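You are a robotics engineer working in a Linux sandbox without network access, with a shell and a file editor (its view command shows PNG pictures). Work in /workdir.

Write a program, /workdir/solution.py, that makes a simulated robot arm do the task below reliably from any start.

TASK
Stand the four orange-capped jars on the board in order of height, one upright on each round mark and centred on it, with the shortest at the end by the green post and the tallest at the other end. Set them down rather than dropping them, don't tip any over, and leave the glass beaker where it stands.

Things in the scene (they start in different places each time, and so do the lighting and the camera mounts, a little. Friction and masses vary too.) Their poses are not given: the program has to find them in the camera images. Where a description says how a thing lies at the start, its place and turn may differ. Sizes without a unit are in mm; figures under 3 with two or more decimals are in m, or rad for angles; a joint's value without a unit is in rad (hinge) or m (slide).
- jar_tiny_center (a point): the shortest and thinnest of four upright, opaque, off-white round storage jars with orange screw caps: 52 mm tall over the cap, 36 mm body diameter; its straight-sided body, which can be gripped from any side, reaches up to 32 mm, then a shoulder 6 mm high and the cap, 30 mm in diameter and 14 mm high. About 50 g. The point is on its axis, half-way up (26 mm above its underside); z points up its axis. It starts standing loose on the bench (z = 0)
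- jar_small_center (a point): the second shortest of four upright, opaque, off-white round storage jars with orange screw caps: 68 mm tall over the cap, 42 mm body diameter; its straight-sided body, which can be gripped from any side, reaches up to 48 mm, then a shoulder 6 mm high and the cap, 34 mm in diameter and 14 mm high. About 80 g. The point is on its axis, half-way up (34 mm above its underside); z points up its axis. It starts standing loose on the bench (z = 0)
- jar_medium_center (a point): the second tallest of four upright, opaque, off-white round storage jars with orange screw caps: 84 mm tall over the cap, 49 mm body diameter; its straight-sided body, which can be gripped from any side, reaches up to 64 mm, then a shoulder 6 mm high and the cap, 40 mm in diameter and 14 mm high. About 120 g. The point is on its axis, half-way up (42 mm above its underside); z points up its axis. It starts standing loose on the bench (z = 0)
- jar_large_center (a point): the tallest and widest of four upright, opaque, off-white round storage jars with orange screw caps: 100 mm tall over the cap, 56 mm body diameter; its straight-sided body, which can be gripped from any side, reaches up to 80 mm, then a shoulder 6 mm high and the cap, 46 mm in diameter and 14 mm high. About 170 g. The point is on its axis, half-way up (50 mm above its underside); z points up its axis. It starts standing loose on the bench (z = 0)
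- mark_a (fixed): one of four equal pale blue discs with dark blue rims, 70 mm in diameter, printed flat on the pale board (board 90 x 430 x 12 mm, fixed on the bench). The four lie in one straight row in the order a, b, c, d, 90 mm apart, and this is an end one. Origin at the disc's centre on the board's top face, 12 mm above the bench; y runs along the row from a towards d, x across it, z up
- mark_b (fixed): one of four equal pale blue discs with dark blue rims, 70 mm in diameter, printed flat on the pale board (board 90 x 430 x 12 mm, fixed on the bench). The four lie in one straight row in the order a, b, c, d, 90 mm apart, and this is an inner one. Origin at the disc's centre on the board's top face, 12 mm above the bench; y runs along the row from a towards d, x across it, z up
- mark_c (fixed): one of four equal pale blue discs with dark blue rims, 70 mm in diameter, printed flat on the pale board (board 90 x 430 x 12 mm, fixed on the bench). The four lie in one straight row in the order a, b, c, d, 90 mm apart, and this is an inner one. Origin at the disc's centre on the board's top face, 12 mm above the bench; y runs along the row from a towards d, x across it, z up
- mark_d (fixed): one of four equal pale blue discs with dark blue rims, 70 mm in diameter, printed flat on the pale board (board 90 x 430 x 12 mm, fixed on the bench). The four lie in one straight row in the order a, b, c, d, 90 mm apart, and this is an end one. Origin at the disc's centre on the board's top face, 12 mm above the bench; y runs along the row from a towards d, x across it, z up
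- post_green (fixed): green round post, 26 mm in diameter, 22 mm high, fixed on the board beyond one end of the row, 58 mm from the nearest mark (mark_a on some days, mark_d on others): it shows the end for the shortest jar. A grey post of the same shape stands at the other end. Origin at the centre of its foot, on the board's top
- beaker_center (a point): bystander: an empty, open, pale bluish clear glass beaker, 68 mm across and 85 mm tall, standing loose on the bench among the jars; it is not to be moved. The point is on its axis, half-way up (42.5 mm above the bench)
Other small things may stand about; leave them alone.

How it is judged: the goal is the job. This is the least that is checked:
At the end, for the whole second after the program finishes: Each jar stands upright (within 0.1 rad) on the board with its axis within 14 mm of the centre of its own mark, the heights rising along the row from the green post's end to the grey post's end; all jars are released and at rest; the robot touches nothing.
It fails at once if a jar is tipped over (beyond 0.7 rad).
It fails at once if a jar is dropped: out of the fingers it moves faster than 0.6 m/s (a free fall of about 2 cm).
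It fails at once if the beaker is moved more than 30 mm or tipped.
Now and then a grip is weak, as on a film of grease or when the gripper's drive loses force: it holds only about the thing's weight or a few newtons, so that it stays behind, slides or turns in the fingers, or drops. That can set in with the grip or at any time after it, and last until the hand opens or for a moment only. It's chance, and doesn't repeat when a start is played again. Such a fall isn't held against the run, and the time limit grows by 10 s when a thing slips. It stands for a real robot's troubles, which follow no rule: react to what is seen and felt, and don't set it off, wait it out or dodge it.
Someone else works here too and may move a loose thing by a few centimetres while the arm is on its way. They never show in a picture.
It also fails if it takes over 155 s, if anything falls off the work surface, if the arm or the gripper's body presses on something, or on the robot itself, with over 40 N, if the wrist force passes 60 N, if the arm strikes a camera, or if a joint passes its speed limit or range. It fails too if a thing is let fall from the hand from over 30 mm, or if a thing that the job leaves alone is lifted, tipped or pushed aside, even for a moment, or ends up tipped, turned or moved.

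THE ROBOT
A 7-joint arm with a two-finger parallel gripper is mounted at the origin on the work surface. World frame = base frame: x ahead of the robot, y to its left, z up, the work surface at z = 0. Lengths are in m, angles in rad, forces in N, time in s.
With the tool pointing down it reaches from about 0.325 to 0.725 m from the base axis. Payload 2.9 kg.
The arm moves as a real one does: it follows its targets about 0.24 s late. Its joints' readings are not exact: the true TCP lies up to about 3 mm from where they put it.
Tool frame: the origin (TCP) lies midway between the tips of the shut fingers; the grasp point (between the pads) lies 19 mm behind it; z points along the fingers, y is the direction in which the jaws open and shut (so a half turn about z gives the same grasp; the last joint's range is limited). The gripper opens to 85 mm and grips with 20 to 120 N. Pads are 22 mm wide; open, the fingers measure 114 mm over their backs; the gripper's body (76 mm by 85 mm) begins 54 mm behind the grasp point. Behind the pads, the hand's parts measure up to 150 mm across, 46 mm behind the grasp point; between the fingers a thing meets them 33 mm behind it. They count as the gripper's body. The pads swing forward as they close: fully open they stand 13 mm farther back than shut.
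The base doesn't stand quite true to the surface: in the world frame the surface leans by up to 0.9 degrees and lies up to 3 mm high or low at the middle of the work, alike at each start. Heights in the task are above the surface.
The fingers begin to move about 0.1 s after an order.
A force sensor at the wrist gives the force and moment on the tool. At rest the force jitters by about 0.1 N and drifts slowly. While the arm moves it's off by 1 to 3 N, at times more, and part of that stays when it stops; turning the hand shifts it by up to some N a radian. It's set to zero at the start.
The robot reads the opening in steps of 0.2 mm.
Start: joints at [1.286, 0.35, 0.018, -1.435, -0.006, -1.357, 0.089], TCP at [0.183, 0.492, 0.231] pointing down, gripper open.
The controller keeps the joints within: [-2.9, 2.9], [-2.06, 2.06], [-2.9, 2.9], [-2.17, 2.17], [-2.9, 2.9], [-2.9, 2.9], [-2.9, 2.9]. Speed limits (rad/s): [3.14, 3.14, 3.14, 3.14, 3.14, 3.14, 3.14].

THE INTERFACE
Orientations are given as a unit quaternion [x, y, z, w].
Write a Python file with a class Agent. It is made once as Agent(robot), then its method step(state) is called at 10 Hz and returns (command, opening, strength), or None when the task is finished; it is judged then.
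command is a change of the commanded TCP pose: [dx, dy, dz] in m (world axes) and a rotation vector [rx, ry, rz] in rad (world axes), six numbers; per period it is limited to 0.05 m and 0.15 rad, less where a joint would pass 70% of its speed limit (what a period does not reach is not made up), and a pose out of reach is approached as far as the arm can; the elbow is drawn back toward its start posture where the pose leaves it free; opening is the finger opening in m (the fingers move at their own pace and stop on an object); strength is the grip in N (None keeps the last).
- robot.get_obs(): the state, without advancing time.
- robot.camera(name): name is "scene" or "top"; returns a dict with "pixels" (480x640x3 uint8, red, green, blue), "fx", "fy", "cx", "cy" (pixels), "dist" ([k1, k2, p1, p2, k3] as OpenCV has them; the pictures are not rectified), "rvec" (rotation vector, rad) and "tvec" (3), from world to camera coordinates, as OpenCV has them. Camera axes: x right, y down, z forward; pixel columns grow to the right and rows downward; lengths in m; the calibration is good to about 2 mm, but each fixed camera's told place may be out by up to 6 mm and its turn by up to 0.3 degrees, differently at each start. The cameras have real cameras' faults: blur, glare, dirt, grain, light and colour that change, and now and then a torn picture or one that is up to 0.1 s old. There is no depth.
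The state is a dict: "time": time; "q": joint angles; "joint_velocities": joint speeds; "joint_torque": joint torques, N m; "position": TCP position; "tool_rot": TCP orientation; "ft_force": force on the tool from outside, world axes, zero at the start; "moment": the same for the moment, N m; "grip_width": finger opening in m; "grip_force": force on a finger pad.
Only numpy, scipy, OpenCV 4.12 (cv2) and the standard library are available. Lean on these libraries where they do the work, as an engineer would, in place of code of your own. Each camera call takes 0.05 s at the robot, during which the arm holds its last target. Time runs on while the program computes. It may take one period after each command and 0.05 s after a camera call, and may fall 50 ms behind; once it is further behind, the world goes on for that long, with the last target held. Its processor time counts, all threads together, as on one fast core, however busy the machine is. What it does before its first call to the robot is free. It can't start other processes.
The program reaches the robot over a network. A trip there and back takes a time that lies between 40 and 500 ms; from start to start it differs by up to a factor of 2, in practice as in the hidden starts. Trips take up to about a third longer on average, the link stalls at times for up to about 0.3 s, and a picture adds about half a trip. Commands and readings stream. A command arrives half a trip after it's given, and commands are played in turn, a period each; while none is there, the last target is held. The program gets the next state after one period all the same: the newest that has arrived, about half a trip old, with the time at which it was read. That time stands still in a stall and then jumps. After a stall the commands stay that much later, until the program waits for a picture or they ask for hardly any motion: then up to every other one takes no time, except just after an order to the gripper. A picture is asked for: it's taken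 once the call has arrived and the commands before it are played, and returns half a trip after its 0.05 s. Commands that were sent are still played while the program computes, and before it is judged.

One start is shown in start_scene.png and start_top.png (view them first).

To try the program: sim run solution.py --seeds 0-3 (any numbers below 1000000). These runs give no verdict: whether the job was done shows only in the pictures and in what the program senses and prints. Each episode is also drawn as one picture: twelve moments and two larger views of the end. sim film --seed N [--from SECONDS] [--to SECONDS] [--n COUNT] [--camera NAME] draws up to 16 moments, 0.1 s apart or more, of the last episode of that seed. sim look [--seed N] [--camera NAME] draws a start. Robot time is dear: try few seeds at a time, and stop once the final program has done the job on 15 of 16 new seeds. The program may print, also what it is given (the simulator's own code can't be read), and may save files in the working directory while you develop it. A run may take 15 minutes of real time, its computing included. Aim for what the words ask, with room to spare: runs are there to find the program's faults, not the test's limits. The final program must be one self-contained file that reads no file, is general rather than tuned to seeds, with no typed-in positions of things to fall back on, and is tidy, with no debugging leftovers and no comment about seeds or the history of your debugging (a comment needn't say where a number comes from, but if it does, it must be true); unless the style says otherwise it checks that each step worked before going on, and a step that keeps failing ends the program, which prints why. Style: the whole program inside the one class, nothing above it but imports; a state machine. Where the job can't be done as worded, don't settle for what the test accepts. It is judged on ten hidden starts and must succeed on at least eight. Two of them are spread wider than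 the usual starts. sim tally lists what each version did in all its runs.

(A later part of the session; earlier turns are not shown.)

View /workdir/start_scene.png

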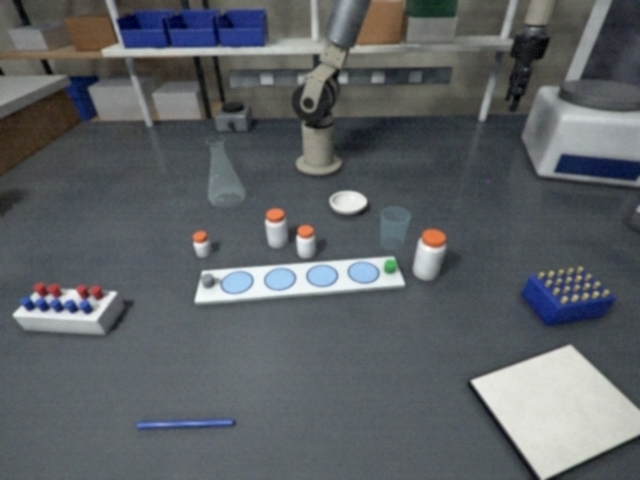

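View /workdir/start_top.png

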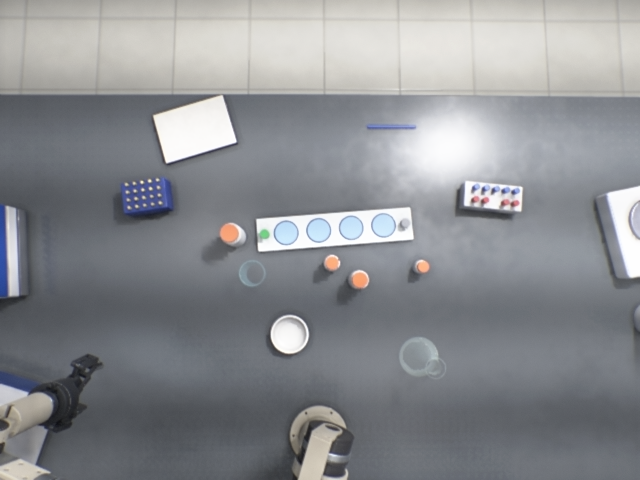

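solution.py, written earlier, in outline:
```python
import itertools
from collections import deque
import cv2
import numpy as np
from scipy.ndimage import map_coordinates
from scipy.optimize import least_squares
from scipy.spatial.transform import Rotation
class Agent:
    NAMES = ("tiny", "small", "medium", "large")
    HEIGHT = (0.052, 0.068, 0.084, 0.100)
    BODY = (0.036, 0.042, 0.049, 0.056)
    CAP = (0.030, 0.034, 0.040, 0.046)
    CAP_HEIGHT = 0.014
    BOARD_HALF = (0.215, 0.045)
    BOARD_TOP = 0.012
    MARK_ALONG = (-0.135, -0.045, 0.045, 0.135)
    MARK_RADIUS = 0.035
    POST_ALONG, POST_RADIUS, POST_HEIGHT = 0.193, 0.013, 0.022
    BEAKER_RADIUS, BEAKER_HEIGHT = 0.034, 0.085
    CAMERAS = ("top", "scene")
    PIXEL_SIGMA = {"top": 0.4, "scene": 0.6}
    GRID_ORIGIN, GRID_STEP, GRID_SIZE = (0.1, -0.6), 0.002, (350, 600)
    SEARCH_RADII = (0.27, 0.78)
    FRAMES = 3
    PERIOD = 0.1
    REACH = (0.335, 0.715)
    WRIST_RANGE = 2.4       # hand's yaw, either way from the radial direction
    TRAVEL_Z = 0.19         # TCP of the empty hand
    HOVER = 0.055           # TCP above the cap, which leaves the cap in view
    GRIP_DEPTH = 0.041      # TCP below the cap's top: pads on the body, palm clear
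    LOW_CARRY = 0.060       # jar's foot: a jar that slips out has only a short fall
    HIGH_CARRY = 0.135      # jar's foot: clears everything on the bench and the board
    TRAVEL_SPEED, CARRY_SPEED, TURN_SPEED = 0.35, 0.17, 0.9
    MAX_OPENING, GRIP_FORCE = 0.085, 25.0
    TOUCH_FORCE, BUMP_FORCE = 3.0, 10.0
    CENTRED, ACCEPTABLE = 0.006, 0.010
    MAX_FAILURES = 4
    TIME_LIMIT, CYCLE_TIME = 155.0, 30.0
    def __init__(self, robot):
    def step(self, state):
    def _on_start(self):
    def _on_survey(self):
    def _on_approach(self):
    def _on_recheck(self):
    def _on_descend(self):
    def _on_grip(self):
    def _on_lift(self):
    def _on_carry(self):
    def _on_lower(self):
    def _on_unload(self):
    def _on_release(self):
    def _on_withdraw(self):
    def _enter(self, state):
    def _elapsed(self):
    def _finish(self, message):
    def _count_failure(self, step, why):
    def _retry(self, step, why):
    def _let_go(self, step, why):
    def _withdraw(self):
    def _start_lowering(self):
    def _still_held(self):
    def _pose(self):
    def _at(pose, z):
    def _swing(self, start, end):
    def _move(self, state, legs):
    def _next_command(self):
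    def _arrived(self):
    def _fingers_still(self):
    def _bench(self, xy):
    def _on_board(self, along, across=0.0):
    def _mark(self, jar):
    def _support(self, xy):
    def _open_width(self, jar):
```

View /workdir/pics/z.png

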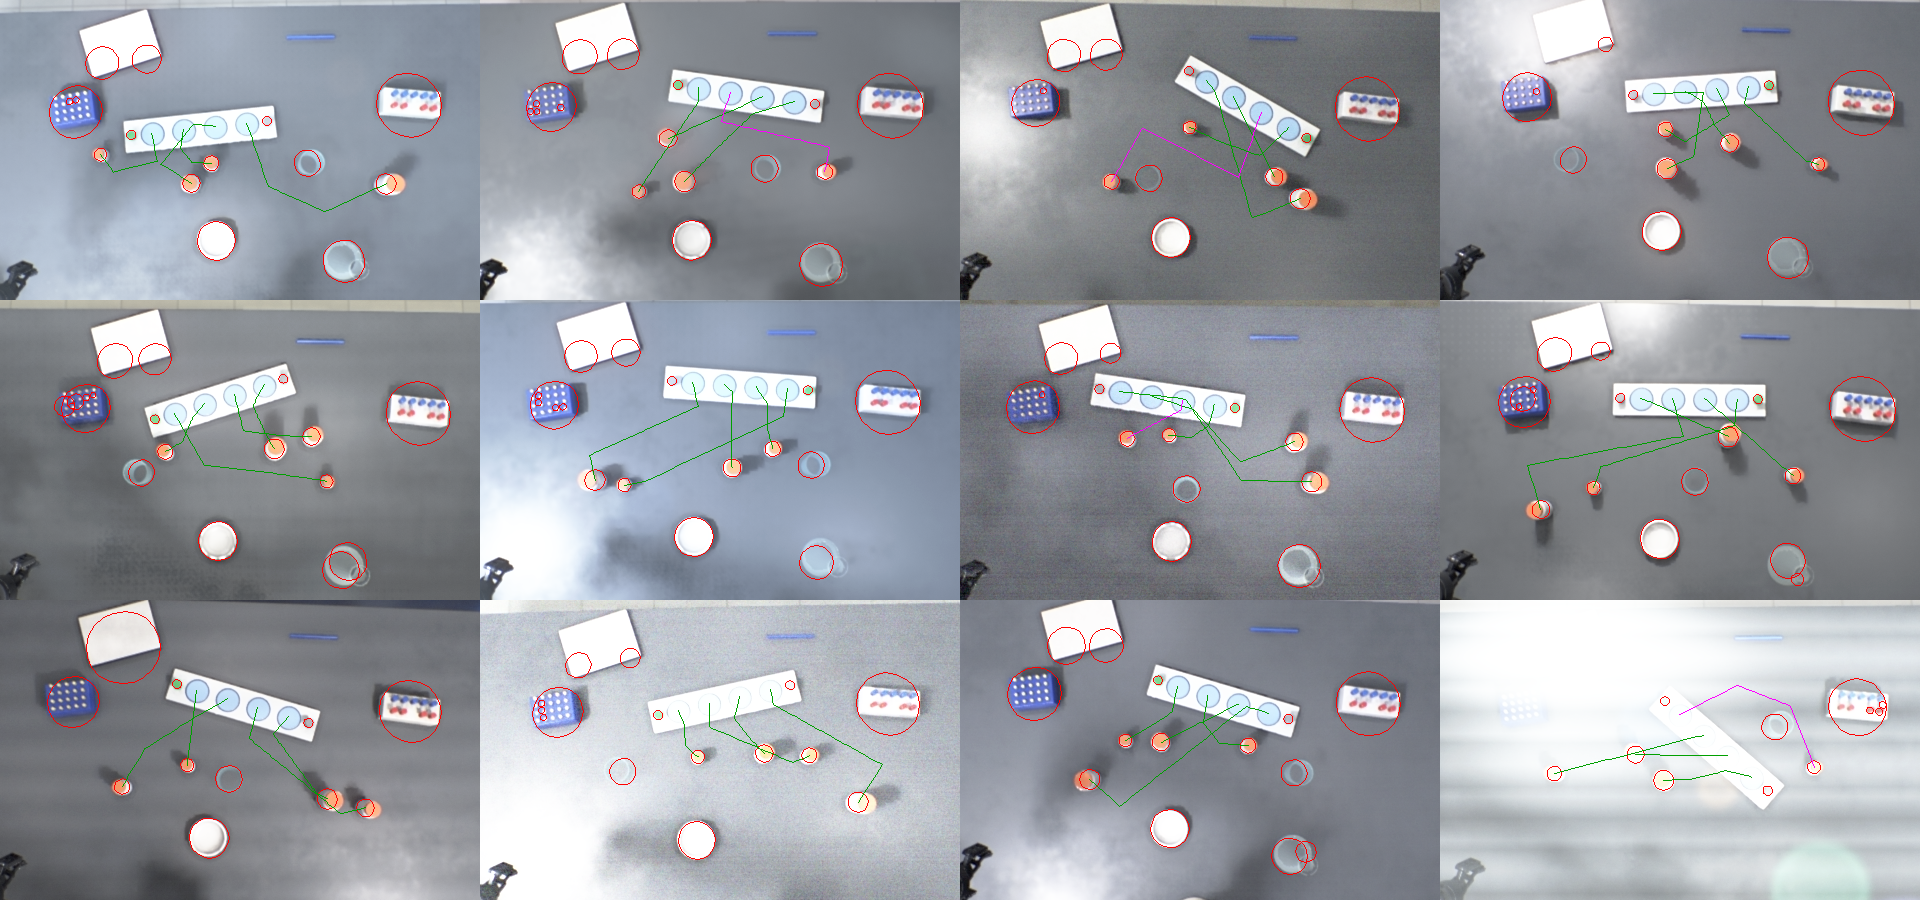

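```bash
cd /workdir; cat > off2.py <<'E'
import pickle,glob,cv2,numpy as np,sys,time
from solution import Agent
np.set_printoptions(precision=1,suppress=True,linewidth=170)
class R:
    def __init__(s,d): s.d=d;s.i=0
    def camera(s,c): s.i+=1; return s.d[c][s.i%3]
dz=[]
for f in sorted(glob.glob('data/s*.pkl')):
    d=pickle.load(open(f,'rb')); a=Agent(R(d)); a._survey()
    for c in a.CAMERAS:
        im=cv2.GaussianBlur(a._look(c),(0,0),1.5)
        for px,ar in a.caps[c]:
            used=any(s['pixels'].get(c) is px for s in a.jars)
            rgb=im[int(px[1]+.5),int(px[0]+.5)]
            if not used or (rgb[0]-rgb[2])<80: print(f[5:8],c,used,px,int(ar),rgb.astype(int),a._backproject(c,px,.07)*1e3)
E
OMP_NUM_THREADS=1 python3 off2.py
```

```text
s00 scene True [492.1 246.4] 142 [166 115  89] [538.2 378.3]
s00 scene False [560.5 266.2] 41 [111 120 108] [607.4 482.6]
s01 scene False [543.7 274.5] 52 [194 198 178] [616.6 438.1]
s01 scene False [563.5 272.5] 42 [180 187 166] [611.4 479.3]
s01 scene False [553. 274.] 43 [182 186 168] [615.4 456.9]
s01 scene False [533.8 276. ] 39 [202 207 187] [620.3 417.3]
s01 scene False [342.8 204.8] 771 [234 235 220] [366.9  66.7]
s02 scene False [542.2 269.7] 41 [156 159 136] [620.7 417.8]
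s02 scene False [552.4 268.5] 42 [141 146 127] [617.7 438.5]
s02 scene False [562. 267.] 43 [141 146 128] [614.1 458.6]
s02 scene False [572.  265.7] 41 [147 152 134] [610.8 479.4]
s02 scene False [352.6 202.7] 731 [246 253 241] [363.3  74.1]
s02 scene False [423.2 226.3] 741 [167 169 156] [470.7 225.8]
s03 scene False [538.2 269.2] 43 [138 131 114] [617.6 415.9]
s03 scene False [547.5 268.3] 47 [134 127 112] [615.5 435.2]
s04 scene True [270.6 243.9] 343 [246 204 182] [490.7 -81.9]
s04 scene False [525.1 277.6] 42 [101  97  82] [616.1 417.6]
s04 scene False [337.2 211.1] 618 [145 146 138] [358.6  71.1]
s05 top False [221.8 273.5] 140 [254 232 207] [413.5 263.2]
s05 top True [187.4 269.2] 309 [254 240 221] [426.2 354.3]
s05 scene False [345.3 204.1] 657 [206 205 187] [354.9  66.9]
s05 scene False [546.4 277.3] 45 [150 147 132] [616.3 436. ]
s05 scene False [536.9 278.3] 39 [152 150 135] [619.  416.2]
s06 scene True [353.3 267.3] 174 [253 211 180] [584.4  80.7]
s06 scene False [529.1 274.4] 41 [140 134 115] [616.5 418.1]
s06 scene False [557.6 270. ] 43 [129 124 107] [606.1 480.8]
s06 scene False [538.6 273.2] 43 [126 122 107] [613.8 438.5]
s07 scene True [483.5 189.4] 189 [105  51  28] [320.4 411.5]
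s07 scene True [430.9 216.6] 141 [110  55  32] [435.  245.5]
s07 scene False [551.9 267.1] 44 [70 66 54] [618.6 416.4]
s07 scene False [562.  265.8] 50 [67 64 53] [616.3 436.7]
s07 scene False [348.9 201.4] 727 [121 120 114] [354.6  68.6]
s08 scene True [218.4 214. ] 252 [252 215 174] [ 338.  -265.5]
s08 scene True [178.8 216.3] 208 [246 219 193] [ 346.2 -364.3]
s08 scene False [543. 282.] 43 [167 168 148] [622.7 416.4]
s08 scene False [562.5 280.2] 47 [163 163 144] [618.2 455.7]
s09 top True [366.7 241.1] 190 [254 236 178] [ 503.1 -118.8]
s09 top True [412.6 243.8] 150 [254 235 181] [ 492.3 -242.5]
s09 top True [297.7 245.8] 98 [254 239 187] [495.6  67.2]
s09 top True [467.2 292.5] 320 [254 247 221] [ 357.3 -382.3]
s09 scene False [533.2 277.7] 41 [186 176 156] [617.4 418.6]
s09 scene False [543.1 276.4] 43 [178 172 155] [613.7 439.4]
s10 scene True [442.6 195.3] 225 [165 110  86] [362.4 320.7]
s10 scene False [341.5 195. ] 646 [213 216 201] [355.3  71.8]
s10 scene False [552.9 264.3] 41 [128 132 114] [615.1 460.2]
s10 scene False [543.3 265.1] 38 [129 133 117] [616.7 440.8]
s10 scene False [562.6 262.5] 41 [124 127 112] [610.5 481.4]
s10 scene False [533.6 266.2] 36 [134 139 122] [619.3 420.7]
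s11 top True [302.1 269. ] 220 [254 250 225] [426.4  68. ]
s11 top True [456.6 256.6] 133 [254 250 222] [ 457.2 -349.2]
s11 top True [189.7 262.5] 168 [254 253 243] [445.7 374.5]
s11 top True [273.6 242.8] 266 [254 254 247] [498.2 145.5]
s11 top False [406.7 281.8] 637 [248 249 250] [ 390.1 -212.3]
s11 scene False [566.9 280. ] 45 [91 91 71] [603.3 478.2]
s11 scene False [556.9 280.9] 42 [91 91 74] [606.1 458.1]
s11 scene False [577.1 278.9] 45 [81 81 65] [600.1 499.3]
s11 scene False [546.5 282.1] 41 [86 87 71] [609.6 436.8]
s11 scene False [536.5 283.2] 40 [91 91 75] [612.8 416.7]
```

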